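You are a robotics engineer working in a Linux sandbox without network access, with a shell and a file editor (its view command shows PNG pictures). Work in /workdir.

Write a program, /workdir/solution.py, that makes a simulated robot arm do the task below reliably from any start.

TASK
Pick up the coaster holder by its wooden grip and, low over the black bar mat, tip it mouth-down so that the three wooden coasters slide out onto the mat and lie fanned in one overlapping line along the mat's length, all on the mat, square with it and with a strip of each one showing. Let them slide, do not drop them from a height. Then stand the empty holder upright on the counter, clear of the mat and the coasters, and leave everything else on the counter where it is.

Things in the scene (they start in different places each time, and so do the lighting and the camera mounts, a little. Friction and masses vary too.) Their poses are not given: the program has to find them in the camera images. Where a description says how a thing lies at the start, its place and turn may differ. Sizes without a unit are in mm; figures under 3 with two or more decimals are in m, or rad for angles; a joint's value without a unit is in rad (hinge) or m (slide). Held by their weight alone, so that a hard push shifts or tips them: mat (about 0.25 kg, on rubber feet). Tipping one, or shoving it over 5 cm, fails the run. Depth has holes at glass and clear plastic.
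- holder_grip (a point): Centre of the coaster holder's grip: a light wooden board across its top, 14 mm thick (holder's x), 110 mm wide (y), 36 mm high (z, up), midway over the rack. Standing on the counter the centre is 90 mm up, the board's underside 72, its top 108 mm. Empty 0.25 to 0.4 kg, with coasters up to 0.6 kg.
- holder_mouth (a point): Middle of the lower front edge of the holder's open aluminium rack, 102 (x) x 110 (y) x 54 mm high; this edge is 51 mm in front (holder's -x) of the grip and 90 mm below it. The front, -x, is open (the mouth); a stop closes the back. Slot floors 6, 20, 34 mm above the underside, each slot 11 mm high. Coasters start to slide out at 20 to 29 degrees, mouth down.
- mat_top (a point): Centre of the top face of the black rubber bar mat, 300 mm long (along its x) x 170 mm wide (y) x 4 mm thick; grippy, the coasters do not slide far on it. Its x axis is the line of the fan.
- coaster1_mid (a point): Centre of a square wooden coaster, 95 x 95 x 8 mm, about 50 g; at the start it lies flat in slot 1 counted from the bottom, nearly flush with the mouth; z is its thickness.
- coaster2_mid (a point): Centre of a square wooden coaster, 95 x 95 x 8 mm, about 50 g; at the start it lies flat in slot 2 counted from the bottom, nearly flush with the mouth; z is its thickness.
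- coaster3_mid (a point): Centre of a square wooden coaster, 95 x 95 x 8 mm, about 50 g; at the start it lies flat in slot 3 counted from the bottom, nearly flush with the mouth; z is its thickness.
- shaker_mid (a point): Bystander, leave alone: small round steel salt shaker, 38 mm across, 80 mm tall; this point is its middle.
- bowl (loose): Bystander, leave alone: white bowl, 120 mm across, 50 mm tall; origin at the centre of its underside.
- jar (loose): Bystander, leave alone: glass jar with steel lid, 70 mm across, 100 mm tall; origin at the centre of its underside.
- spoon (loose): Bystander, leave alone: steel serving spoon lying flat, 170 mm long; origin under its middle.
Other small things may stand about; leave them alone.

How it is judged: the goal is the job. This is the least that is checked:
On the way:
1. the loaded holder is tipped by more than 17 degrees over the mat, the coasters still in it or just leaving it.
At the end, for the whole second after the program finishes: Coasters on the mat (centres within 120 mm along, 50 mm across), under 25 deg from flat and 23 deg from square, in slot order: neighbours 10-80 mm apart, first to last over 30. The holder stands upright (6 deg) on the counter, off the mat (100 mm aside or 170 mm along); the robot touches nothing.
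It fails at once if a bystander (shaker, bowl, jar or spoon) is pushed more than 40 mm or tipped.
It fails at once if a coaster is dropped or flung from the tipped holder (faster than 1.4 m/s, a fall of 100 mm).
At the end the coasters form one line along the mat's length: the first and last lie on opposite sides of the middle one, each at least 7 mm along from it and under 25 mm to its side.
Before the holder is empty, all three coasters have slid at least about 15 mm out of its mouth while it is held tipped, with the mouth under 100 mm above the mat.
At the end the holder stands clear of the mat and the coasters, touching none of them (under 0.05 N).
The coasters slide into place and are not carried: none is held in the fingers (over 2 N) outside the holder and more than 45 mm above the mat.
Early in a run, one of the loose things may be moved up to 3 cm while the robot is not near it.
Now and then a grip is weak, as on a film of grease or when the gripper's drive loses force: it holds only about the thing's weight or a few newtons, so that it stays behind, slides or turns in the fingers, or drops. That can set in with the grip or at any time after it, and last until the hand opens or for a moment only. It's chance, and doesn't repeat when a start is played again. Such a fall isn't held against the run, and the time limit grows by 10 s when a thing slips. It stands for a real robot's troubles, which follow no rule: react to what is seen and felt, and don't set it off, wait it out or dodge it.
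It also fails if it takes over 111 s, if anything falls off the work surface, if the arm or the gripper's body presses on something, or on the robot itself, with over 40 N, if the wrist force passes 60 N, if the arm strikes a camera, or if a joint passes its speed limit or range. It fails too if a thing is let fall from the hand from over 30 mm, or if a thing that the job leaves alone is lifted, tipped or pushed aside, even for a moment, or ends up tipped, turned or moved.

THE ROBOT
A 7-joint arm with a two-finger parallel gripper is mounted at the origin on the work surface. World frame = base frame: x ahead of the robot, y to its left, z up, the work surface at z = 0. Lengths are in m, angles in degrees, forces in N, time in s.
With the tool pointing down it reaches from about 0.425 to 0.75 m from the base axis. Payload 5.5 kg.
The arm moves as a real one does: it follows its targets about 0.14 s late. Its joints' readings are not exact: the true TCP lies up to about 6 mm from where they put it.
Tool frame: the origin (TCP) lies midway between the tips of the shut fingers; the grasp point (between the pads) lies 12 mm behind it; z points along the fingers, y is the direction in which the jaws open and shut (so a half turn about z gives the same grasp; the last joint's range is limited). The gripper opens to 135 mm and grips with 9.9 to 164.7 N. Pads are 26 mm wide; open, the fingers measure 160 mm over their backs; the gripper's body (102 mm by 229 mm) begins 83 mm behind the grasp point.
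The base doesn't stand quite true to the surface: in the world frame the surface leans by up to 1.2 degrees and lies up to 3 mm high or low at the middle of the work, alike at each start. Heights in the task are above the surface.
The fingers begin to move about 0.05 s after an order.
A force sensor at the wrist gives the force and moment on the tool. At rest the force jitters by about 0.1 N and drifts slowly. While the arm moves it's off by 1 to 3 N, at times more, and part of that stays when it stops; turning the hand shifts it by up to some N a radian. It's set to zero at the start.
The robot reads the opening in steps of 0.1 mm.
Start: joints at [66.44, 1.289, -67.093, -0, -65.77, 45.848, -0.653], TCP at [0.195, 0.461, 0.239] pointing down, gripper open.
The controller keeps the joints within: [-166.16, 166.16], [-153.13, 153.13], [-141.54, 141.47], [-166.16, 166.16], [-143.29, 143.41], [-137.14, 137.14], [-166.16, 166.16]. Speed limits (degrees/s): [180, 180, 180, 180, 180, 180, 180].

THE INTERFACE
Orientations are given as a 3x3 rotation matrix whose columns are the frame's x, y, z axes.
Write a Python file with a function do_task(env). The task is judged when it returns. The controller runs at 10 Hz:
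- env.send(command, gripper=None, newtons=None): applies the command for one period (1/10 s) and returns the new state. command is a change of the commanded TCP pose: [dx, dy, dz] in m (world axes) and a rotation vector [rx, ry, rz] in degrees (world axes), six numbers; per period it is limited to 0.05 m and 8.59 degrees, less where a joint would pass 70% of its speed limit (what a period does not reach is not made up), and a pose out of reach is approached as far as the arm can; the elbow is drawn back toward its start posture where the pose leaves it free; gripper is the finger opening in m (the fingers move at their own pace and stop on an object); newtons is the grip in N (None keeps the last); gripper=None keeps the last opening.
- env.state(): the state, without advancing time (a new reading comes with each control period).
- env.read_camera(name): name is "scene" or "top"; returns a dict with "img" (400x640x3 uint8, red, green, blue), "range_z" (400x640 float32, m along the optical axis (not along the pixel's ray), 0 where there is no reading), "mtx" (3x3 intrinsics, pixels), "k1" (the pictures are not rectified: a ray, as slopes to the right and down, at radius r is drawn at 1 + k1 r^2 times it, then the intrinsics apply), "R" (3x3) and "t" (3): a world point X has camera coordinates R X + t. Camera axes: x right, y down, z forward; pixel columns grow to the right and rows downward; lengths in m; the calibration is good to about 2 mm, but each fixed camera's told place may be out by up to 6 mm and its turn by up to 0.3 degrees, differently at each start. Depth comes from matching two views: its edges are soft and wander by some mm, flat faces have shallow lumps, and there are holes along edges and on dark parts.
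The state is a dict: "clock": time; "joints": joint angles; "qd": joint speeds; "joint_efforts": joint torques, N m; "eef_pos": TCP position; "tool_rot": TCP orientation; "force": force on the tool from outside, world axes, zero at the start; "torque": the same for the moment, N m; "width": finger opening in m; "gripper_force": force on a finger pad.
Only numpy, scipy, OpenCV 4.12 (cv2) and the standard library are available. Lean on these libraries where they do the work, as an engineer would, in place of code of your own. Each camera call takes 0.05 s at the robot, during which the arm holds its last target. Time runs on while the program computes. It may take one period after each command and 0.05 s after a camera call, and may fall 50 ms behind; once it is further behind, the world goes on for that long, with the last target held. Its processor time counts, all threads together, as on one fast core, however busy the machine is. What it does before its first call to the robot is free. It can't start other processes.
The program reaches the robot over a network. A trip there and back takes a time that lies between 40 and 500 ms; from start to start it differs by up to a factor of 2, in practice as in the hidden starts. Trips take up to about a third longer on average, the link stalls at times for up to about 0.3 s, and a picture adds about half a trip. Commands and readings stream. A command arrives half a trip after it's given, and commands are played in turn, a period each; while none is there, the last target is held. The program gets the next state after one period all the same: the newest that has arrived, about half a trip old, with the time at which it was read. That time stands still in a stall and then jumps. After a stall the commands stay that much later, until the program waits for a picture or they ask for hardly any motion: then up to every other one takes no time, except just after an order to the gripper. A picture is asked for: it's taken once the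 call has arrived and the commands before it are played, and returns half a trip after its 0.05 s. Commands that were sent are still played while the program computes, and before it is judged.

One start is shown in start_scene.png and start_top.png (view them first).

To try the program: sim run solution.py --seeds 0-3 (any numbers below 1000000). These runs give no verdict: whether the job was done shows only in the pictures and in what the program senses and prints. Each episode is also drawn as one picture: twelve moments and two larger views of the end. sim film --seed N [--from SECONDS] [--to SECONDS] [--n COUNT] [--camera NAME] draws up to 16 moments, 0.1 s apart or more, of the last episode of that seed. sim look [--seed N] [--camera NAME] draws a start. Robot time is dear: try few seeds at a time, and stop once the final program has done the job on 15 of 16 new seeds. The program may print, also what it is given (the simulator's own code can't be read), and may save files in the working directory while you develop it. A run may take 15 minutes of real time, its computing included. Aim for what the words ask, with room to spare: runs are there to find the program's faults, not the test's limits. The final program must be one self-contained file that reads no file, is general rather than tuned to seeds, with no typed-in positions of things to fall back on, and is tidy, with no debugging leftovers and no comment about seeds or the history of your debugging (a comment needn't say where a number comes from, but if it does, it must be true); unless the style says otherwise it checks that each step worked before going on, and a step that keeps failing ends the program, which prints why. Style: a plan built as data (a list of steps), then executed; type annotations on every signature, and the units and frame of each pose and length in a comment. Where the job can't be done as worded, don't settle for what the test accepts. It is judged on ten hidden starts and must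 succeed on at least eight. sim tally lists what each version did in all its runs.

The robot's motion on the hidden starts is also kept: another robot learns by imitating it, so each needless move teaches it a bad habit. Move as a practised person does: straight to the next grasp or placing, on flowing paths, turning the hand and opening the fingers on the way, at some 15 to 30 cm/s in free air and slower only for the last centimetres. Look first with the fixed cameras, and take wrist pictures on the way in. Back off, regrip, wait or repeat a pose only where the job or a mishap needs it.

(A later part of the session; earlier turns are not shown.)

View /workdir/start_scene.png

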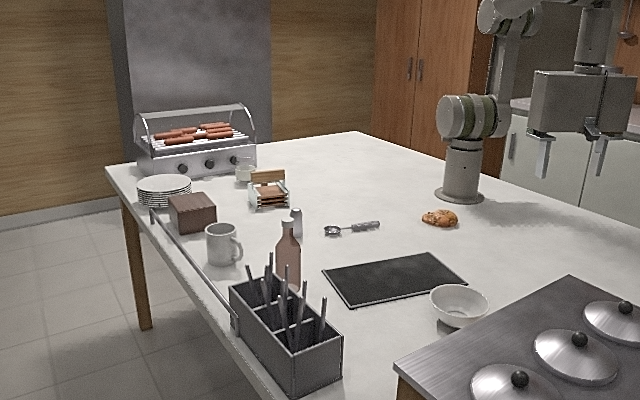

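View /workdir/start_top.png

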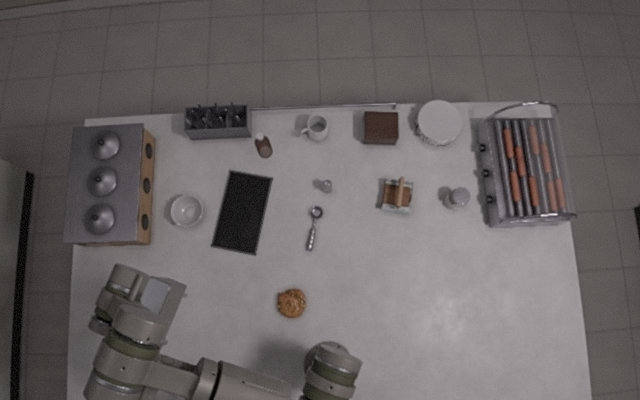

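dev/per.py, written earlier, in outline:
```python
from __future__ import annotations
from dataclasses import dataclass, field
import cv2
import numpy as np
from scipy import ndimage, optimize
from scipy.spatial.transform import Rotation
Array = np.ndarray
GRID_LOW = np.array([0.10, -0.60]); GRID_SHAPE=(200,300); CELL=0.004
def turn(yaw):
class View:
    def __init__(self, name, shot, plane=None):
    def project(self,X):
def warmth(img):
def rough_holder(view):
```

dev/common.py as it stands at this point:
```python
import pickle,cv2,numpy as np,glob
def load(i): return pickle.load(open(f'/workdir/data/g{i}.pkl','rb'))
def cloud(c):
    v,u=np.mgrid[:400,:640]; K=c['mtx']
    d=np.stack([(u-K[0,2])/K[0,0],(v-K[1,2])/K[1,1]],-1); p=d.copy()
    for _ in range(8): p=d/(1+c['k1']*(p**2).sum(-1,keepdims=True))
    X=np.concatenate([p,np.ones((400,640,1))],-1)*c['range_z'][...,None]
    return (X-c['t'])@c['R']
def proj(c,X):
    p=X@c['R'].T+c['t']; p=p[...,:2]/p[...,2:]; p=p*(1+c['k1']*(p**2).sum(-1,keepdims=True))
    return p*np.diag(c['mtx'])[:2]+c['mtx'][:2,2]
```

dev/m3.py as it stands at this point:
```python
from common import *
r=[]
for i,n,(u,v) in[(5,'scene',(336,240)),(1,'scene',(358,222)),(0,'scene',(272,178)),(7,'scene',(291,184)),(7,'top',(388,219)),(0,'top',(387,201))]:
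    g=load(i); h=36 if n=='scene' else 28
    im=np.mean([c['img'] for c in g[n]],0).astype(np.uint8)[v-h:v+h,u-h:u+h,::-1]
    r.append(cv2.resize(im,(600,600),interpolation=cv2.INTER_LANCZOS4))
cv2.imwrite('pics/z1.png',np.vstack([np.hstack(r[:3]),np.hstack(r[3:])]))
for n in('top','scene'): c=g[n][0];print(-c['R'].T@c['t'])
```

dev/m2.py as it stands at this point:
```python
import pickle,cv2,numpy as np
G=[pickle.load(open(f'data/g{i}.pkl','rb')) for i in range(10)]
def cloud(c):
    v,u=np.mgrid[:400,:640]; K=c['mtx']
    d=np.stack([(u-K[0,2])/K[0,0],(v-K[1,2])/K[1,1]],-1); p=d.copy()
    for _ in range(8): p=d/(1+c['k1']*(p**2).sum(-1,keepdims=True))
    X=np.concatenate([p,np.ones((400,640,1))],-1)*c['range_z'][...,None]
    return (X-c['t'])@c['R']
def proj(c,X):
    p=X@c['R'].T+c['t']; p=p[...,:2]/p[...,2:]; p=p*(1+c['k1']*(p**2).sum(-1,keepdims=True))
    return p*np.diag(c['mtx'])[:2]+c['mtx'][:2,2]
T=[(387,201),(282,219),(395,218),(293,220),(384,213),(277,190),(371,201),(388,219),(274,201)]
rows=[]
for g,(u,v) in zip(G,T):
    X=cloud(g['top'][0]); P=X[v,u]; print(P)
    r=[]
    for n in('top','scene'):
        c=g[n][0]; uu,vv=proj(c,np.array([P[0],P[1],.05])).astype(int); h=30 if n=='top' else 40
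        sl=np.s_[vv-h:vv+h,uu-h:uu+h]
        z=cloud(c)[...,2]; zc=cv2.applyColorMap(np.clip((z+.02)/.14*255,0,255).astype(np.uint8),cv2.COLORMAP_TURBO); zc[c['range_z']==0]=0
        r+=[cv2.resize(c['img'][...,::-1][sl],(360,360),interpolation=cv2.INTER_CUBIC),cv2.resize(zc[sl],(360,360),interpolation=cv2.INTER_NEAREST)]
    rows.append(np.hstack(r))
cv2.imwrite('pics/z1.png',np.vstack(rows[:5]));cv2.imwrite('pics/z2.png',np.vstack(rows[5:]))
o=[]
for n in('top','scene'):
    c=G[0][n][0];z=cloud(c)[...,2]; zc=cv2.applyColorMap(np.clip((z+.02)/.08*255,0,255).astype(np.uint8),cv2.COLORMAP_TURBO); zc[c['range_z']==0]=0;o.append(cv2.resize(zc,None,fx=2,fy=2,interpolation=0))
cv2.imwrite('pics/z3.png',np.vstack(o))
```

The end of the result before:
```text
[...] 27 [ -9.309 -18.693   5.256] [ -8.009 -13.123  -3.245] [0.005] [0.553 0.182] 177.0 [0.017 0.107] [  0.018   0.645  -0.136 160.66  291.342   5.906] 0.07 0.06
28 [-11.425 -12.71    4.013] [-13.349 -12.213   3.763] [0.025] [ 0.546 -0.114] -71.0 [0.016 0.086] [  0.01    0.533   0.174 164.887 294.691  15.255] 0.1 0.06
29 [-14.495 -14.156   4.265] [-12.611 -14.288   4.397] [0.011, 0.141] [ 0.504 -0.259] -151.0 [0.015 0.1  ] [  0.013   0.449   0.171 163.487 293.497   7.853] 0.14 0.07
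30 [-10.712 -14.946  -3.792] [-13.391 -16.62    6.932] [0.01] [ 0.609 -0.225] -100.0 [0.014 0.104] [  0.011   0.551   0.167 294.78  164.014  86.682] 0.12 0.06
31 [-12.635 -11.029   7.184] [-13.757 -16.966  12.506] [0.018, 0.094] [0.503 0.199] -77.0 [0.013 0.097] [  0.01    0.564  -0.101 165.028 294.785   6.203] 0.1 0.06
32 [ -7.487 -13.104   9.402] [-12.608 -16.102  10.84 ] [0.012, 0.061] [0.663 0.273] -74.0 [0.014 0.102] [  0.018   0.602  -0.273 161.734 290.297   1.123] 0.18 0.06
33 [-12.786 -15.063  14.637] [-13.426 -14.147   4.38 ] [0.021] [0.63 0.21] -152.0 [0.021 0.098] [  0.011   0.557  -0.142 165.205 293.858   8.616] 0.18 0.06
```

```bash
cd /workdir; cat > dev/fit.py <<'E'
from per import *
# boxes: (part, low corner, high corner) mm, holder frame
def boxes(loaded=True):
    B=[('plate',(-51,-52,0),(51,52,4))]
    for f in (6,20,34):
        B.append(('gap',(-46,-50,f-3),(42,50,f)))
        B.append(('coaster',(-50,-48,f),(45,48,f+8)))
    B+=[('rail',(-51,37,44),(51,52,48)),('rail',(-51,-52,44),(51,-37,48))]
    return B
SS=3
def faces(eye):
    """visible faces, far to near"""
    e=eye*1e3
    walls=[('wall',(-51,52,0),(51,55,54)),('wall',(-51,-55,0),(51,-52,54))]
    near=[w for w in walls if e[1]*np.sign(w[1][1])>52]; far=[w for w in walls if w not in near]
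    back=[('stop',(47,-12,4),(51,12,50)),('bar',(47,-52,50),(51,52,54))]
    top=[('post',(-7,52,54),(7,55,72)),('post',(-7,-55,54),(7,-52,72)),('board',(-7,-55,72),(7,55,108))]
    B=far+(boxes()+back if e[0]>47 else back[:1]+boxes()+back[1:])+near+top
    Q=[];L=[];N=[];names={}
    for part,lo,hi in B:
        for a in range(3):
            if lo[a]<=e[a]<=hi[a]: continue
            q=np.empty((4,3)); b,c=(a+1)%3,(a+2)%3
            q[:,a]=hi[a] if e[a]>hi[a] else lo[a]; q[:,b]=lo[b],hi[b],hi[b],lo[b]; q[:,c]=lo[c],lo[c],hi[c],hi[c]
            key=(part,a)
            if part=='wall' and a==1: key=(part,a,abs(q[0,1]))
            if part=='gap' or (part=='coaster' and a==2 and hi[2]<40): key='gap'
            Q.append(q*1e-3); L.append(names.setdefault(key,len(names)+1)); N.append(a)
    return np.array(Q),L,N,names
def frame(p): return turn(p[3])@Rotation.from_rotvec([p[4],0,0]).as_matrix()
def feats(img):
    f=img.astype(np.float32); s=f.sum(-1)+30
    return np.dstack([(f[...,0]-f[...,2])/s/.03,np.log(s)/.2])
def fit_pair(view,p0,free,iters=6,dbg=None):
    p0=np.array(p0,float)
    c=np.array([[x,y,z] for x in(-.06,.06) for y in(-.064,.064) for z in(-.008,.116)])
    uv=view.project(c@frame(p0).T+p0[:3]); lo=np.floor(uv.min(0)).astype(int)-2; hi=np.ceil(uv.max(0)).astype(int)+2
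    sl=np.s_[lo[1]:hi[1],lo[0]:hi[0]]; F=feats(view.img[sl]); H,W=F.shape[:2]
    dist=(view.R@(p0[:3]+[0,0,.05])+view.t)[2]
    seen=~(view.valid[sl]&(view.depth[sl]<dist-.10))
    seen=ndimage.binary_erosion(seen,border_value=1)
    res=[]
    p=p0.copy()
    def paint(p,Q,L):
        uv=(view.project(Q@frame(p).T+p[:3])-lo+.5)*SS-.5
        uv=np.round(uv*16).astype(np.int32); lab=np.zeros((H*SS,W*SS),np.uint8)
        for q,l in zip(uv,L): cv2.fillConvexPoly(lab,q,l,cv2.LINE_8,4)
        return lab
    def shrink(im): return cv2.GaussianBlur(cv2.resize(im,(W,H),interpolation=cv2.INTER_AREA),(3,3),.6)
    steps=np.array([.002,.002,.002,.04,.04])
    for flip in (0,1):
        p=p.copy(); p[3]+=flip*np.pi; p[4]*=(-1)**flip
        Q,L,N,names=faces((view.eye-p[:3])@frame(p)); n=len(names)+1
        w=seen.ravel().astype(np.float32)
        for it in range(iters+1 if not flip else iters//2+1):
            lab=paint(p,Q,L)
            A=shrink(np.eye(n,dtype=np.float32)[lab]).reshape(-1,n); Y=F.reshape(-1,2)
            Aw=A*w[:,None]
            col=np.linalg.solve(Aw.T@A+.3*np.eye(n),Aw.T@Y+.3*Y.mean(0)).astype(np.float32)
            r=Y-A@col; r2=(r**2).sum(1); w=seen.ravel()/(1+r2)
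            cost=(np.log1p(r2)*seen.ravel()).sum()
            if it==(iters if not flip else iters//2): break
            J=[]
            for k in free:
                d=np.zeros(5); d[k]=steps[k]
                J.append((shrink(col[paint(p+d,Q,L)])-shrink(col[paint(p-d,Q,L)])).ravel()/2)
            J=np.array(J).T; Jw=J*np.repeat(w,2)[:,None]
            p[free]+=np.clip(1.5*np.linalg.solve(Jw.T@J+np.eye(len(free)),Jw.T@r.ravel()),-3,3)*steps[free]
        res.append((cost,p.copy(),(A@col).reshape(H,W,2)))
    if dbg is not None: dbg.append([view.img[sl],F]+[r[2] for r in res])
    return res,seen.sum()
E
cat > dev/t2.py <<'E'
from common import load
from fit import *
import time
np.set_printoptions(precision=3,suppress=True,linewidth=200)
tiles=[]
for i in range(34):
    g=load(i); v=View('top',g['top'][0]); s=View('scene',g['scene'][0]); o=rough_holder(v)[0]
    t=time.time();dbg=[]
    a,na=fit_pair(v,[*o[1],0,o[2],0],[0,1,3],dbg=dbg); b,nb=fit_pair(s,a[0][1],[0,1,3],dbg=dbg)
    ang=(np.degrees(a[0][1][3]-np.arctan2(*(s.eye-a[0][1][:3])[1::-1]))+180)%360-180
    print(i,'view %4.0f'%ang,'top %6.1f scene %6.1f'%(a[1][0]-a[0][0],b[1][0]-b[0][0]),'rough',(a[0][1][:2]-o[1])*1e3,'s-t',((b[0][1]-a[0][1])*[1e3,1e3,0,57,0])[[0,1,3]].round(1),'%.2f %.2f'%(a[0][0]/na,b[0][0]/nb),round(time.time()-t,2))
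    row=[]
    for d in dbg:
        row.append(cv2.resize(d[0][...,::-1],(160,160),interpolation=cv2.INTER_CUBIC))
        for f in d[2:]:
            S=np.exp(f[...,1]*.2); wv=f[...,0]*.03*S; S=(S-30)/3
            row.append(cv2.resize(np.clip(np.dstack([S-wv/2,S,S+wv/2]),0,255).astype(np.uint8),(160,160),interpolation=cv2.INTER_CUBIC))
    r=np.hstack(row); cv2.putText(r,str(i),(0,15),0,.6,(0,0,255),2); tiles.append(r)
cv2.imwrite('pics/z1.png',np.hstack([np.vstack(tiles[:9]),np.vstack(tiles[9:18])]))
cv2.imwrite('pics/z2.png',np.hstack([np.vstack(tiles[18:26]),np.vstack(tiles[26:34])]))
E
OMP_NUM_THREADS=1 python3 dev/t2.py
```

View /workdir/pics/z1.png

```text
0 view  159 top    6.2 scene   53.9 rough [ 0.869 -2.199] s-t [-8.1 -2.9 -0.7] 0.29 0.34 0.14
1 view  168 top -145.9 scene -686.5 rough [ 3.322 -3.837] s-t [ 3.7 -8.3 -0.2] 0.34 0.68 0.17
2 view  117 top  -63.9 scene -144.6 rough [-1.101 -4.911] s-t [-10.4   0.7  -0.5] 0.37 0.28 0.09
3 view  139 top  -61.6 scene -448.5 rough [ 1.591 -0.231] s-t [ 2.4  7.  -2.4] 0.58 0.51 0.1
4 view   80 top   -3.5 scene  -37.6 rough [3.118 3.136] s-t [ 6.4  3.2 -0. ] 0.28 0.26 0.09
5 view  155 top -100.6 scene -694.6 rough [0.443 1.337] s-t [ 3.2 -3.7  0.1] 0.30 0.60 0.12
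6 view -120 top  -12.4 scene -167.9 rough [-0.24   0.175] s-t [9.3 4.3 1.5] 0.20 0.34 0.09
7 view -108 top   80.2 scene   29.0 rough [-1.148  1.33 ] s-t [5.2 2.5 1.9] 0.28 0.25 0.08
8 view  112 top  -42.1 scene -122.2 rough [-2.086 -0.525] s-t [-3.7  4.5 -0.6] 0.48 0.91 0.11
9 view -165 top  -64.8 scene -683.8 rough [ 1.573 -0.006] s-t [-8.4  0.4 -0.4] 0.41 0.83 0.11
10 view -122 top   53.0 scene   55.6 rough [-2.094  2.529] s-t [5.6 9.2 1.4] 0.20 0.31 0.09
11 view -100 top   36.6 scene  106.1 rough [ 1.456 -1.014] s-t [0.1 0.  0.1] 0.34 0.60 0.12
12 view  125 top  -64.5 scene -482.3 rough [-2.093  2.178] s-t [-5.3  3.9 -1.2] 0.25 0.35 0.13
13 view -156 top  -38.2 scene -302.6 rough [ 1.805 -1.172] s-t [ 9.9 -3.  -0.2] 0.42 0.54 0.08
14 view  176 top  -77.1 scene -545.2 rough [ 0.07 -0.46] s-t [6.3 2.3 2.4] 0.36 0.45 0.11
15 view -140 top   93.4 scene -126.1 rough [-3.17  1.5 ] s-t [10.7 -7.7 -0.2] 0.27 0.32 0.08
16 view  104 top  -52.9 scene  -57.3 rough [1.125 4.743] s-t [-4.7 -6.3 -1. ] 0.48 0.67 0.09
17 view -137 top  -18.4 scene  -95.5 rough [-1.543 -1.145] s-t [3.6 8.6 0.2] 0.48 0.53 0.14
18 view -105 top   25.5 scene -100.5 rough [6.555 4.367] s-t [-2.9  1.1  0.6] 0.24 0.39 0.17
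19 view  157 top   55.5 scene   33.7 rough [-1.326  2.535] s-t [-2.4 -2.  -1.1] 0.19 0.61 0.2
20 view -115 top  -60.8 scene -252.8 rough [ 3.455 -0.561] s-t [1.9 6.4 2. ] 0.35 0.68 0.18
21 view -134 top  -33.6 scene -275.3 rough [2.723 0.726] s-t [-4.6 -6.5  2.2] 0.25 0.31 0.09
22 view -128 top   33.1 scene  145.0 rough [ 3.712 -2.487] s-t [-3.7  5.7  0.6] 0.45 0.25 0.11
23 view   95 top  -78.1 scene  -68.4 rough [-1.584 -2.619] s-t [-4.7  7.8 -1.1] 0.38 0.22 0.08
24 view -163 top  -51.3 scene -740.9 rough [ 0.69  -2.101] s-t [ 7.2 -2.9 -0.4] 0.32 1.04 0.1
25 view  163 top   26.1 scene  105.5 rough [ 2.143 -1.88 ] s-t [-4.1 -1.8 -1.8] 0.33 0.45 0.08
26 view  105 top   -2.0 scene   31.7 rough [-1.573  2.67 ] s-t [8.8 4.2 0.1] 0.28 0.39 0.09
27 view  128 top   24.7 scene   66.2 rough [0.014 1.194] s-t [-2.   8.4 -0.4] 0.42 0.33 0.1
28 view -134 top  -36.7 scene -299.0 rough [1.283 1.417] s-t [5.5 4.4 0.8] 0.61 0.31 0.1
29 view  153 top    1.6 scene  122.7 rough [-2.143 -0.854] s-t [ 2.5 -1.9 -1.7] 0.35 0.33 0.08
30 view -166 top   14.5 scene -342.6 rough [2.746 1.481] s-t [4.2 2.7 1. ] 0.50 0.74 0.08
31 view -124 top  -41.6 scene -357.3 rough [ 4.004 -0.077] s-t [ 2.8 -4.9  1.8] 0.43 0.37 0.15
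32 view -124 top  -31.7 scene -286.6 rough [-0.672 -2.809] s-t [-1.   3.2  1.7] 0.23 0.45 0.18
33 view  155 top  -99.4 scene -636.2 rough [-2.244  0.865] s-t [-0.8  1.  -0.4] 0.36 0.56 0.17
```

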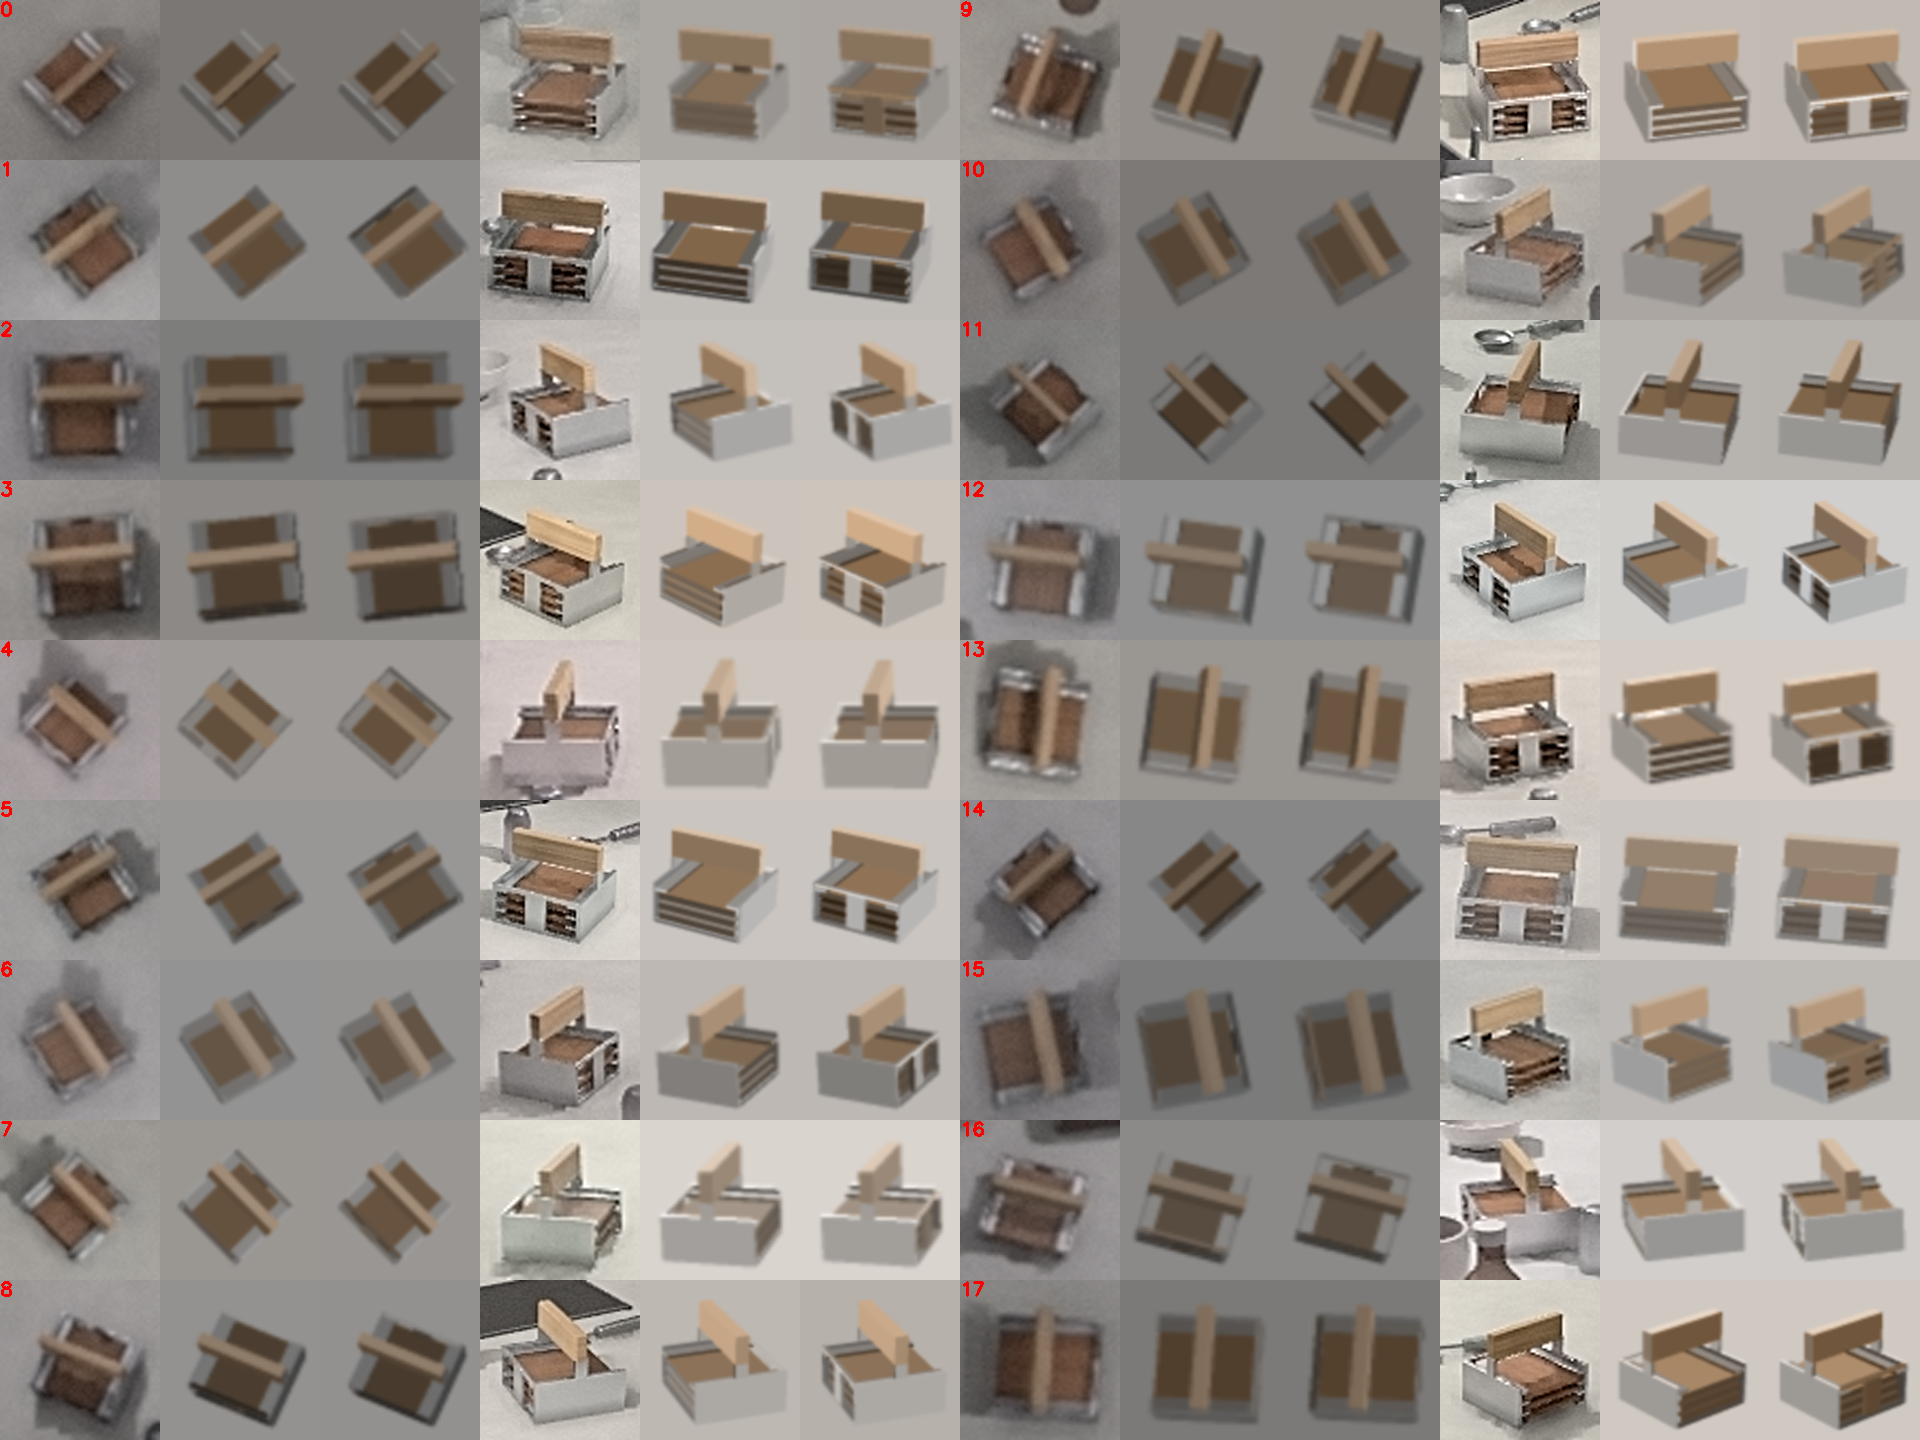

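```bash
cd /workdir; python3 - <<'E'
s=open('dev/fit.py').read()
s=s.replace("""        w=seen.ravel().astype(np.float32)
""","""        w=seen.ravel().astype(np.float32)
        tie=np.eye(n,dtype=np.float32)
        for key,l in names.items():
            if key[0] in('wall','bar','post','rail','plate') or (key[0]=='stop' and (key[1]!=0 or ((view.eye-p[:3])@frame(p))[0]>0)): tie[l]=tie[0]
""")
s=s.replace("""            r=Y-A@col;""","""            B=A@tie; Bw=B*w[:,None]
            col[:,0]=tie@np.linalg.solve(Bw.T@B+.3*np.eye(n),Bw.T@Y[:,0]+.3*Y[:,0].mean())
            r=Y-A@col;""")
s=s.replace("iters+1 if not flip else iters//2+1","iters+1").replace("(iters if not flip else iters//2)","iters")
s=s.replace("""            p[free]+=np.clip(1.5*np.linalg.solve(Jw.T@J+np.eye(len(free)),Jw.T@r.ravel()),-3,3)*steps[free]
""","""            p[free]+=np.clip(1.5*np.linalg.solve(Jw.T@J+np.eye(len(free)),Jw.T@r.ravel()),-3,3)*steps[free]
            if TR: print(flip,it,round(cost,1),(p-p0)*[1e3,1e3,1e3,57,57])
""").replace("SS=3","SS=3;TR=0")
s=s.replace("""        B.append(('coaster'""","""        B+=[('rail',(-51,37,f-3),(51,52,f)),('rail',(-51,-52,f-3),(51,-37,f))]
        B.append(('coaster'""").replace("(-46,-50,f-3),(42,50,f)","(-46,-37,f-3),(42,37,f)")
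open('dev/fit.py','w').write(s)
E
OMP_NUM_THREADS=1 python3 dev/t2.py; cd dev; python3 - <<'E'
from common import load
import fit
from fit import *
np.set_printoptions(precision=1,suppress=True,linewidth=200)
for i in (15,30):
    g=load(i); v=View('top',g['top'][0]); s=View('scene',g['scene'][0]); o=rough_holder(v)[0];fit.TR=1
    a,na=fit_pair(v,[*o[1],0,o[2],0],[0,1,3]); b,nb=fit_pair(s,a[0][1],[0,1,3])
E
```

View /workdir/pics/z2.png

```text
0 view  159 top   41.9 scene  307.4 rough [ 0.827 -2.106] s-t [-9.7 -5.4 -0.1] 0.29 0.31 0.2
1 view  168 top -195.6 scene -793.2 rough [ 3.092 -4.238] s-t [ 4.1 -8.2 -0.3] 0.37 0.67 0.24
2 view  117 top -115.9 scene -121.4 rough [-1.109 -4.867] s-t [-10.7  -0.2  -0.3] 0.40 0.30 0.17
3 view  139 top -147.4 scene -438.3 rough [ 1.143 -0.243] s-t [ 3.6  7.6 -1.9] 0.62 0.50 0.23
4 view   81 top   -1.0 scene  -11.1 rough [3.275 3.255] s-t [7.  3.9 0.2] 0.29 0.26 0.19
5 view  156 top -139.9 scene -807.7 rough [0.069 1.271] s-t [ 3.7 -3.7 -0.4] 0.32 0.63 0.26
6 view -120 top  -31.1 scene -160.5 rough [-0.215 -0.104] s-t [8.9 4.  1.6] 0.21 0.35 0.21
7 view -108 top  126.6 scene   68.8 rough [-0.867  1.422] s-t [4.8 2.1 1.5] 0.28 0.26 0.19
8 view  112 top -145.7 scene -166.0 rough [-1.99  -0.234] s-t [-3.8  4.2 -0.6] 0.52 0.92 0.25
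9 view -165 top -142.1 scene -815.5 rough [ 1.368 -0.217] s-t [-7.8  0.5 -0.5] 0.44 0.85 0.25
10 view -122 top   92.3 scene  196.8 rough [-1.956  2.344] s-t [4.6 8.3 1.1] 0.20 0.33 0.21
11 view -100 top   24.9 scene  150.0 rough [ 1.756 -1.059] s-t [-0.5 -0.5  0.3] 0.35 0.62 0.27
12 view  125 top  -94.1 scene -488.9 rough [-2.755  2.257] s-t [-5.3  3.3 -0.8] 0.27 0.36 0.28
13 view -156 top  -51.5 scene -306.4 rough [ 1.786 -1.204] s-t [10.6 -3.2 -0.8] 0.43 0.54 0.18
14 view  176 top  -89.8 scene -540.7 rough [ 0.043 -1.196] s-t [7.4 4.2 1.8] 0.37 0.44 0.24
15 view -139 top  142.1 scene  169.8 rough [-3.22   1.212] s-t [13.1 -8.5 -0.1] 0.27 0.31 0.18
16 view  104 top -127.3 scene  -53.7 rough [0.633 4.955] s-t [-4.6 -7.7 -0.5] 0.50 0.69 0.19
17 view -137 top   -4.4 scene  240.5 rough [-1.664 -1.33 ] s-t [2.6 9.2 0. ] 0.49 0.53 0.22
18 view -105 top   14.7 scene  -92.5 rough [6.745 4.437] s-t [-3.2  1.1  0.3] 0.25 0.40 0.25
19 view  157 top   57.6 scene  488.1 rough [-1.424  2.673] s-t [-3.1 -2.9 -1.3] 0.20 0.62 0.3
20 view -115 top  -89.7 scene -264.0 rough [ 3.499 -1.044] s-t [3.2 7.8 1.7] 0.36 0.68 0.27
21 view -134 top  -39.5 scene -244.0 rough [2.521 0.783] s-t [-4.7 -7.1  1.7] 0.26 0.33 0.21
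22 view -128 top   58.6 scene  361.0 rough [ 3.983 -2.477] s-t [-4.5  5.5  0.7] 0.47 0.27 0.24
23 view   95 top -145.9 scene  -27.3 rough [-2.646 -2.17 ] s-t [-2.9  8.5 -1. ] 0.41 0.22 0.18
24 view -163 top  -92.1 scene -808.6 rough [ 0.6   -2.414] s-t [ 8.6 -3.3 -0.5] 0.34 1.04 0.24
25 view  163 top   33.5 scene  271.8 rough [ 1.88  -2.378] s-t [-3.5 -1.7 -1.3] 0.33 0.46 0.19
26 view  105 top   -2.2 scene  133.9 rough [-1.617  2.693] s-t [ 8.7  2.9 -0.3] 0.28 0.41 0.2
27 view  128 top   27.8 scene  378.8 rough [-0.05   1.211] s-t [-3.5  6.9 -0.2] 0.43 0.35 0.24
28 view -134 top  -40.1 scene -282.2 rough [1.505 1.081] s-t [5.5 5.  0.6] 0.62 0.32 0.21
29 view  153 top   30.7 scene  396.2 rough [-2.226 -1.09 ] s-t [ 2.9 -1.9 -1.3] 0.36 0.33 0.19
30 view -165 top   13.6 scene -361.5 rough [2.779 1.255] s-t [4.2 2.9 0.6] 0.51 0.75 0.19
31 view -124 top  -77.4 scene -354.0 rough [ 3.908 -0.94 ] s-t [ 2.6 -4.8  1.2] 0.45 0.39 0.24
32 view -124 top  -51.0 scene -302.2 rough [-0.73  -3.154] s-t [-1.   3.3  1.6] 0.24 0.46 0.3
33 view  155 top -142.0 scene -655.4 rough [-2.762  0.366] s-t [-0.6  2.   0.2] 0.38 0.55 0.26
0 0 781.9 [-1.4  0.4  0.   1.6  0. ]
0 1 710.7 [-2.5  0.6  0.   2.6  0. ]
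0 2 678.4 [-3.   0.8  0.   3.   0. ]
0 3 670.9 [-3.   1.   0.   3.2  0. ]
0 4 667.3 [-3.1  1.1  0.   3.3  0. ]
0 5 668.3 [-3.2  1.2  0.   3.4  0. ]
1 0 828.6 [ -3.2   1.4   0.  182.5  -0. ]
1 1 812.0 [ -3.2   1.7   0.  182.5  -0. ]
1 2 811.1 [ -3.1   1.9   0.  182.5  -0. ]
1 3 809.3 [ -3.1   2.    0.  182.5  -0. ]
1 4 810.5 [ -3.1   2.1   0.  182.5  -0. ]
1 5 810.9 [ -3.2   2.1   0.  182.4  -0. ]
0 0 1954.9 [ 1.9 -1.1  0.   0.9  0. ]
0 1 1694.0 [ 4.6 -2.3  0.   1.1  0. ]
0 2 1509.7 [ 6.8 -4.2  0.   0.8  0. ]
0 3 1359.2 [ 8.8 -6.   0.   0.3  0. ]
0 4 1234.2 [11.1 -7.5  0.  -0.4  0. ]
0 5 1113.3 [13.1 -8.5  0.  -0.1  0. ]
1 0 1347.9 [ 14.3  -7.5   0.  180.2  -0. ]
1 1 1213.5 [ 15.2  -6.7   0.  180.7  -0. ]
1 2 1204.0 [ 15.7  -6.4   0.  181.   -0. ]
1 3 1197.9 [ 15.9  -6.1   0.  181.   -0. ]
1 4 1195.5 [ 15.9  -6.2   0.  181.   -0. ]
1 5 1198.2 [ 15.9  -6.2   0.  181.   -0. ]
0 0 1436.1 [ 0.8  0.2  0.  -0.7  0. ]
0 1 1320.2 [ 1.4  0.5  0.  -1.3  0. ]
0 2 1298.9 [ 2.   0.8  0.  -1.7  0. ]
0 3 1284.0 [ 2.4  1.   0.  -2.1  0. ]
0 4 1275.2 [ 2.5  1.1  0.  -2.3  0. ]
0 5 1275.7 [ 2.8  1.3  0.  -2.6  0. ]
1 0 1420.0 [  2.8   2.    0.  176.5  -0. ]
1 1 1301.1 [  2.8   2.4   0.  176.5  -0. ]
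1 2 1296.0 [  2.9   2.6   0.  176.5  -0. ]
1 3 1289.7 [  2.9   2.8   0.  176.6  -0. ]
1 4 1287.4 [  3.    2.9   0.  176.6  -0. ]
1 5 1286.8 [  3.    2.9   0.  176.6  -0. ]
0 0 2774.6 [1.1 0.8 0.  0.6 0. ]
0 1 2597.0 [2.3 1.5 0.  0.8 0. ]
0 2 2543.9 [3.3 2.1 0.  0.9 0. ]
0 3 2508.4 [3.8 2.5 0.  0.8 0. ]
0 4 2492.9 [4.  2.8 0.  0.6 0. ]
0 5 2486.4 [4.2 2.9 0.  0.6 0. ]
1 0 2376.6 [  4.5   3.7   0.  180.   -0. ]
1 1 2197.9 [  4.8   4.3   0.  180.   -0. ]
1 2 2147.9 [  5.    4.7   0.  179.8  -0. ]
1 3 2130.6 [  5.1   4.9   0.  179.7  -0. ]
1 4 2125.1 [  5.2   5.1   0.  179.6  -0. ]
1 5 2122.7 [  5.2   5.2   0.  179.5  -0. ]
```

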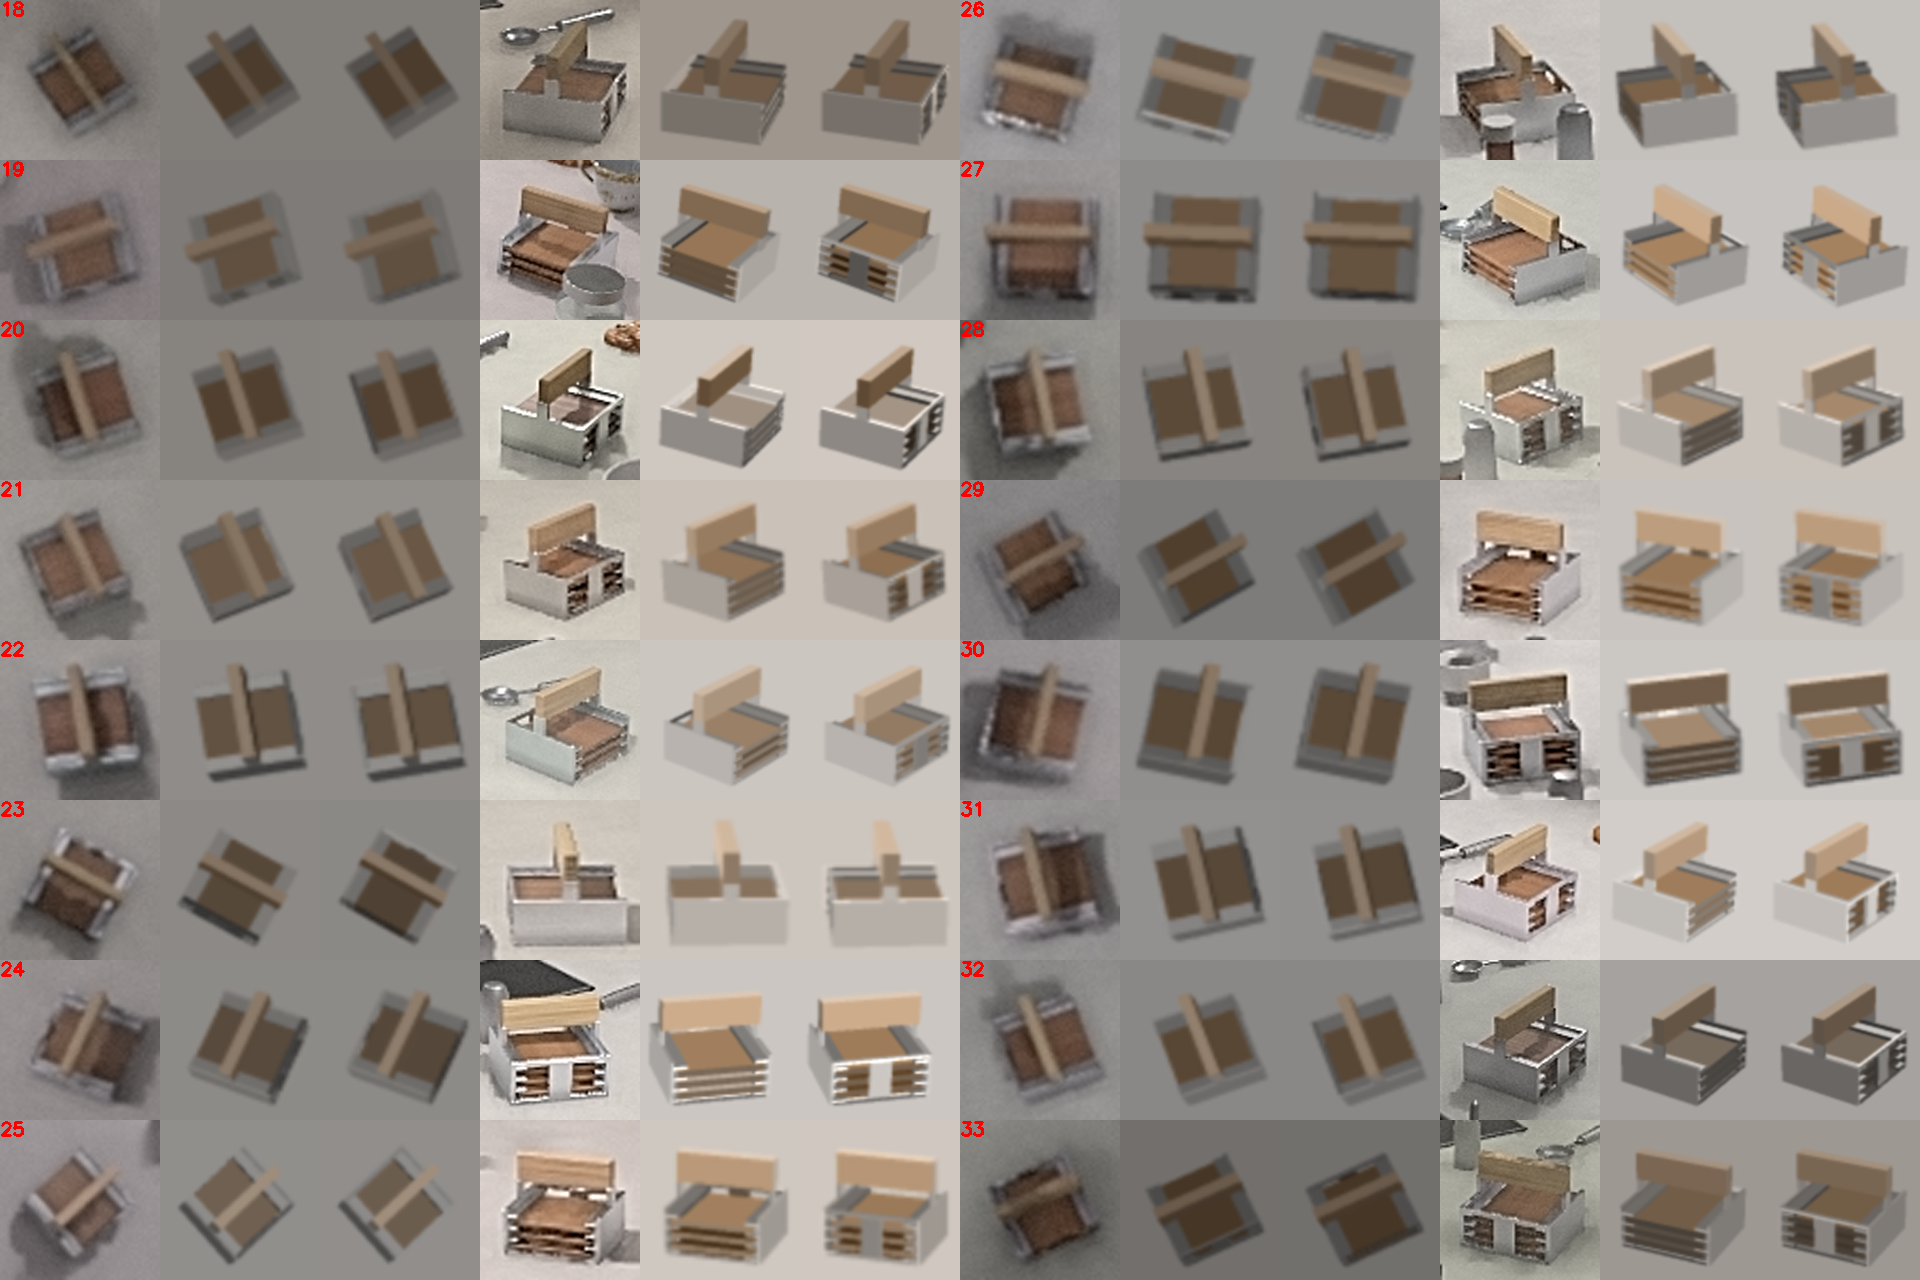

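```bash
cd /workdir/dev; cat > ik.py <<'E'
import pickle,numpy as np
from scipy.spatial.transform import Rotation as Ro
AX=np.array([[0,0,1],[0,1,0],[0,-1,0],[0,0,1],[0,-1,0],[0,1,0],[0,0,1.]])
LK=np.array([[0,.0212,.2785],[0,0,.3138],[0,0,0],[0,-.0155,.4247],[0,0,.1367],[0,0,0],[0,0,.415]])
Q0=np.radians([66.44,1.289,-67.093,0,-65.77,45.848,-.653])
def fk(q):
    R=np.eye(3);p=np.zeros(3);O=[];A=[]
    for r,a,l in zip(Ro.from_rotvec(AX*q[:,None]).as_matrix(),AX,LK):
        O.append(p);A.append(R@a);R=R@r;p=p+R@l
    O=np.array(O);A=np.array(A)
    return p,R,np.vstack([np.cross(A,p-O).T,A.T]),O
def ik(q,p,R,n=3,k=.1):
    for _ in range(n):
        P,M,J,_=fk(q); e=np.r_[p-P,Ro.from_matrix(R@M.T).as_rotvec()]
        Ji=J.T@np.linalg.inv(J@J.T+1e-4*np.eye(6)); q=q+Ji@e+k*(np.eye(7)-np.linalg.pinv(J)@J)@(Q0-q)
    return q
if __name__=='__main__':
    np.set_printoptions(precision=0,suppress=True,linewidth=200)
    L=pickle.load(open('../data/kin.pkl','rb'))
    print(max(np.abs(fk(np.radians(l[0]['joints']))[0]-l[0]['eef_pos']).max() for l in L))
    for k in(0,.01,.03,.1):
        q=Q0.copy()
        for i,(s,p,R) in enumerate(L):
            q=ik(q,p,R,3,k)
            if i in(36,53,66,89,108): print(k,np.degrees(q)-s['joints'])
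    D=np.array([[0,1,0],[1,0,0],[0,0,-1.]])
    for x,y,yaw in[(.45,.17,-8),(.45,.17,15),(.466,-.07,-9),(.48,.08,-14),(.53,.33,-14),(.5,-.22,15),(.57,.2,0),(.6,-.27,10),(.63,.27,-14),(.7,.1,-12),(.7,.3,-15)]:
      for d in(0,180):
        for g in(0,180):
            def pose(t,b):
                H=(Ro.from_euler('z',yaw+d,degrees=True)*Ro.from_euler('y',-t,degrees=True)).as_matrix()
                m=np.array([x,y,.012])+b*np.array([np.cos(np.radians(yaw+d)),np.sin(np.radians(yaw+d)),0])
                return m+H@[.051,0,.076],H@Ro.from_euler('z',g,degrees=True).as_matrix()@D
            q=Q0.copy(); q[0]=np.arctan2(y,x); q[6]=(q[0]+np.radians(90-yaw-d-g)+np.pi)%(2*np.pi)-np.pi
            q=ik(q,*pose(0,0),30,.03); out=[]
            for t in np.linspace(0,35,12): q=ik(q,*pose(t,0),3,.03)
            P,M,J,O=fk(q); out=[np.degrees(q),round(np.linalg.norm(P-pose(35,0)[0])*1e3),np.linalg.svd(J)[1][-1].round(3)]
            for t in np.linspace(0,1,12): q=ik(q,*pose(35-20*t,.11*t),3,.03)
            print(x,y,yaw,d,g,*out,np.degrees(q))
E
python3 ik.py
```

```text
4.635238651373719e-05
0 [-0.  0.  0. -0.  0.  0.  0.]
0 [ 1. -0. -1. -0. -1. -1.  1.]
0 [-1. -0. -0.  1. -1. -1. -1.]
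0 [-0.  1.  2. -0. -2. -1. -0.]
0 [ 0.  2.  4. -1. -3. -1. -0.]
0.01 [-0.  0.  0. -0.  0.  0.  0.]
0.01 [ 0. -1. -1. -0.  0.  0.  0.]
0.01 [-1. -2. -1.  1.  2.  2. -1.]
0.01 [-0.  0. -0. -0.  2.  2. -0.]
0.01 [ 0. -0. -1.  0.  0.  0.  0.]
0.03 [-0.  0.  0. -0.  0.  0.  0.]
0.03 [ 0. -1. -2. -0.  2.  2.  0.]
0.03 [-1. -3. -2.  1.  5.  5. -2.]
0.03 [-0. -0. -1. -0.  2.  2. -0.]
0.03 [ 0. -1. -2.  0.  2.  1.  0.]
0.1 [-0.  0.  0. -0.  0.  0.  0.]
0.1 [ 0. -2. -2. -0.  4.  3.  0.]
0.1 [-2. -4. -3.  1.  7.  7. -2.]
0.1 [-0.  0. -0. -0.  2.  2. -0.]
0.1 [ 0. -1. -3.  0.  2.  1.  0.]
0.45 0.17 -8 0 0 [  55.  -38. -126.  -32.  -67.   10.  156.] 0 0.159 [ 20.   0. -88.  -7. -54.  25. 118.]
0.45 0.17 -8 0 180 [  55.  -37. -125.  -32.  -69.    7.  -23.] 0 0.159 [ 20.   1. -87.  -7. -57.  22. -62.]
0.45 0.17 -8 180 0 [  9.  39. -47.  12. -59.  69. -69.] 0 0.156 [ 20.  -5. -90.   7. -71.  37. -61.]
0.45 0.17 -8 180 180 [  9.  39. -47.  12. -58.  70. 111.] 0 0.157 [ 20.  -5. -91.   7. -70.  38. 119.]
0.45 0.17 15 0 0 [  30.  -51. -130.   -9.  -69.   -2.  106.] 0 0.09 [ 20.   1. -87.  -1. -54.  23.  95.]
0.45 0.17 15 0 180 [  30.  -51. -130.   -9.  -70.   -3.  -74.] 0 0.09 [ 20.   1. -87.  -1. -55.  22. -85.]
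0.45 0.17 15 180 0 [ 18.  42. -42.   2. -57.  74. -86.] 0 0.147 [ 20.  -5. -90.   1. -72.  37. -85.]
0.45 0.17 15 180 180 [ 18.  42. -42.   2. -57.  74.  94.] 0 0.147 [ 20.  -5. -90.   1. -72.  38.  95.]
0.466 -0.07 -9 0 0 [ -10.  -54. -131.    0.  -72.   -3.   89.] 0 0.081 [ -9.  -1. -89.   0. -55.  22.  90.]
0.466 -0.07 -9 0 180 [ -10.  -54. -131.    0.  -72.   -3.  -91.] 0 0.081 [ -9.  -1. -89.   0. -55.  22. -90.]
0.466 -0.07 -9 180 0 [ -9.  41. -44.  -0. -58.  72. -90.] 0 0.151 [ -9.  -6. -92.  -0. -73.  37. -90.]
0.466 -0.07 -9 180 180 [ -9.  41. -44.  -0. -58.  72.  90.] 0 0.151 [ -9.  -6. -92.  -0. -73.  37.  90.]
0.48 0.08 -14 0 0 [  40.  -41. -127.  -29.  -67.    7.  147.] 0 0.143 [  9.   1. -87.  -6. -53.  24. 113.]
0.48 0.08 -14 0 180 [  40.  -40. -126.  -29.  -69.    4.  -32.] 0 0.142 [  9.   2. -86.  -6. -56.  22. -67.]
0.48 0.08 -14 180 0 [ -0.  41. -44.  10. -57.  71. -72.] 0 0.15 [  9.  -4. -89.   6. -71.  37. -66.]
0.48 0.08 -14 180 180 [ -0.  41. -44.  10. -57.  72. 108.] 0 0.151 [  9.  -4. -90.   6. -70.  38. 114.]
0.53 0.33 -14 0 0 [ 59.   0. -97. -35. -57.  17. 170.] 0 0.21 [ 31.  24. -62. -11. -49.  34. 135.]
0.53 0.33 -14 0 180 [ 59.   0. -97. -35. -57.  18. -10.] 0 0.21 [ 31.  24. -63. -11. -48.  34. -45.]
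0.53 0.33 -14 180 0 [ 17.  60. -20.  22. -40.  89. -50.] 0 0.088 [ 31.  18. -67.  11. -59.  46. -43.]
0.53 0.33 -14 180 180 [ 17.  59. -21.  22. -38.  91. 130.] 0 0.09 [ 32.  17. -69.  11. -54.  50. 137.]
0.5 -0.22 15 0 0 [ -58.  -19. -112.   34.  -62.   16.   13.] 0 0.205 [-24.  10. -78.  10. -50.  30.  50.]
0.5 -0.22 15 0 180 [ -58.  -19. -112.   34.  -60.   17. -167.] 0 0.205 [ -24.   10.  -78.   10.  -49.   31. -130.]
0.5 -0.22 15 180 0 [ -10.   47.  -37.  -18.  -51.   76. -122.] 0 0.131 [ -24.    6.  -81.  -10.  -65.   40. -131.]
0.5 -0.22 15 180 180 [-10.  48. -36. -18. -53.  74.  58.] 0 0.13 [-24.   7. -80. -10. -67.  38.  49.]
0.57 0.2 0 0 0 [  37.  -20. -114.  -24.  -56.    3.  134.] 0 0.167 [ 19.  21. -66.  -5. -47.  31. 109.]
0.57 0.2 0 0 180 [  37.  -20. -114.  -24.  -57.    2.  -46.] 0 0.167 [ 19.  21. -66.  -5. -48.  31. -71.]
0.57 0.2 0 180 0 [ 13.  68. -10.  10. -32. 105. -72.] 0 0.061 [ 19.  14. -72.   5. -61.  47. -70.]
0.57 0.2 0 180 180 [ 13.  67. -11.  10. -31. 105. 108.] 0 0.062 [ 19.  13. -73.   5. -59.  49. 110.]
0.6 -0.27 10 0 0 [-48.  -4. -99.  32. -53.  15.  24.] 0 0.209 [-24.  29. -56.   8. -43.  39.  55.]
0.6 -0.27 10 0 180 [ -48.   -4.  -99.   32.  -53.   15. -156.] 0 0.209 [ -24.   30.  -56.    8.  -44.   39. -125.]
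0.6 -0.27 10 180 0 [ -16.   83.    6.  -20.   -2.  131. -125.] 8 0.016 [ -25.   19.  -69.   -9.  -42.   62. -126.]
0.6 -0.27 10 180 180 [-16.  83.   5. -20.  -2. 131.  55.] 8 0.015 [-25.  20. -69.  -9. -44.  60.  54.]
0.63 0.27 -14 0 0 [ 45.   4. -94. -32. -53.  14. 158.] 0 0.206 [ 22.  35. -48.  -9. -44.  40. 126.]
0.63 0.27 -14 0 180 [ 45.   4. -94. -32. -52.  14. -22.] 0 0.206 [ 22.  35. -49.  -9. -43.  41. -54.]
0.63 0.27 -14 180 0 [ 13.  82.   8.  20. -12. 124. -53.] 31 0.019 [ 20. 106.  73.  22. -78.  80. -36.]
0.63 0.27 -14 180 180 [ 13.  85.  11.  21.  -6. 130. 128.] 32 0.026 [ 23.  23. -64.   9. -38.  66. 128.]
0.7 0.1 -12 0 0 [ 22.  -2. -99. -23. -50.   6. 132.] 0 0.197 [  7.  40. -43.  -5. -41.  43. 109.]
0.7 0.1 -12 0 180 [ 22.  -2. -99. -23. -49.   6. -48.] 0 0.197 [  7.  40. -43.  -5. -40.  43. -71.]
0.7 0.1 -12 180 0 [  3.  91.  17.  11.  -3. 137. -70.] 85 0.043 [  8.  27. -59.   5. -40.  67. -69.]
0.7 0.1 -12 180 180 [  3. 146. 100.  17.  11. 179. 118.] 374 0.103 [  6. 105.  70.  13. -74.  85. 119.]
0.7 0.3 -15 0 0 [ 42.  16. -81. -32. -48.  18. 156.] 0 0.193 [ 22.  52. -27.  -9. -36.  53. 126.]
0.7 0.3 -15 0 180 [ 42.  15. -81. -32. -46.  20. -24.] 0 0.193 [ 22.  51. -29.  -9. -34.  54. -53.]
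0.7 0.3 -15 180 0 [ 18. -57. -88.  26.   1. 184. -81.] 1076 0.039 [ -870.  1355.   356.  3431. -3157.  -528.   317.]
0.7 0.3 -15 180 180 [  14.    8. -113.    3.    4.   95.  104.] 482 0.206 [ 24.  35. -54.  10. -18.  84. 130.]
```

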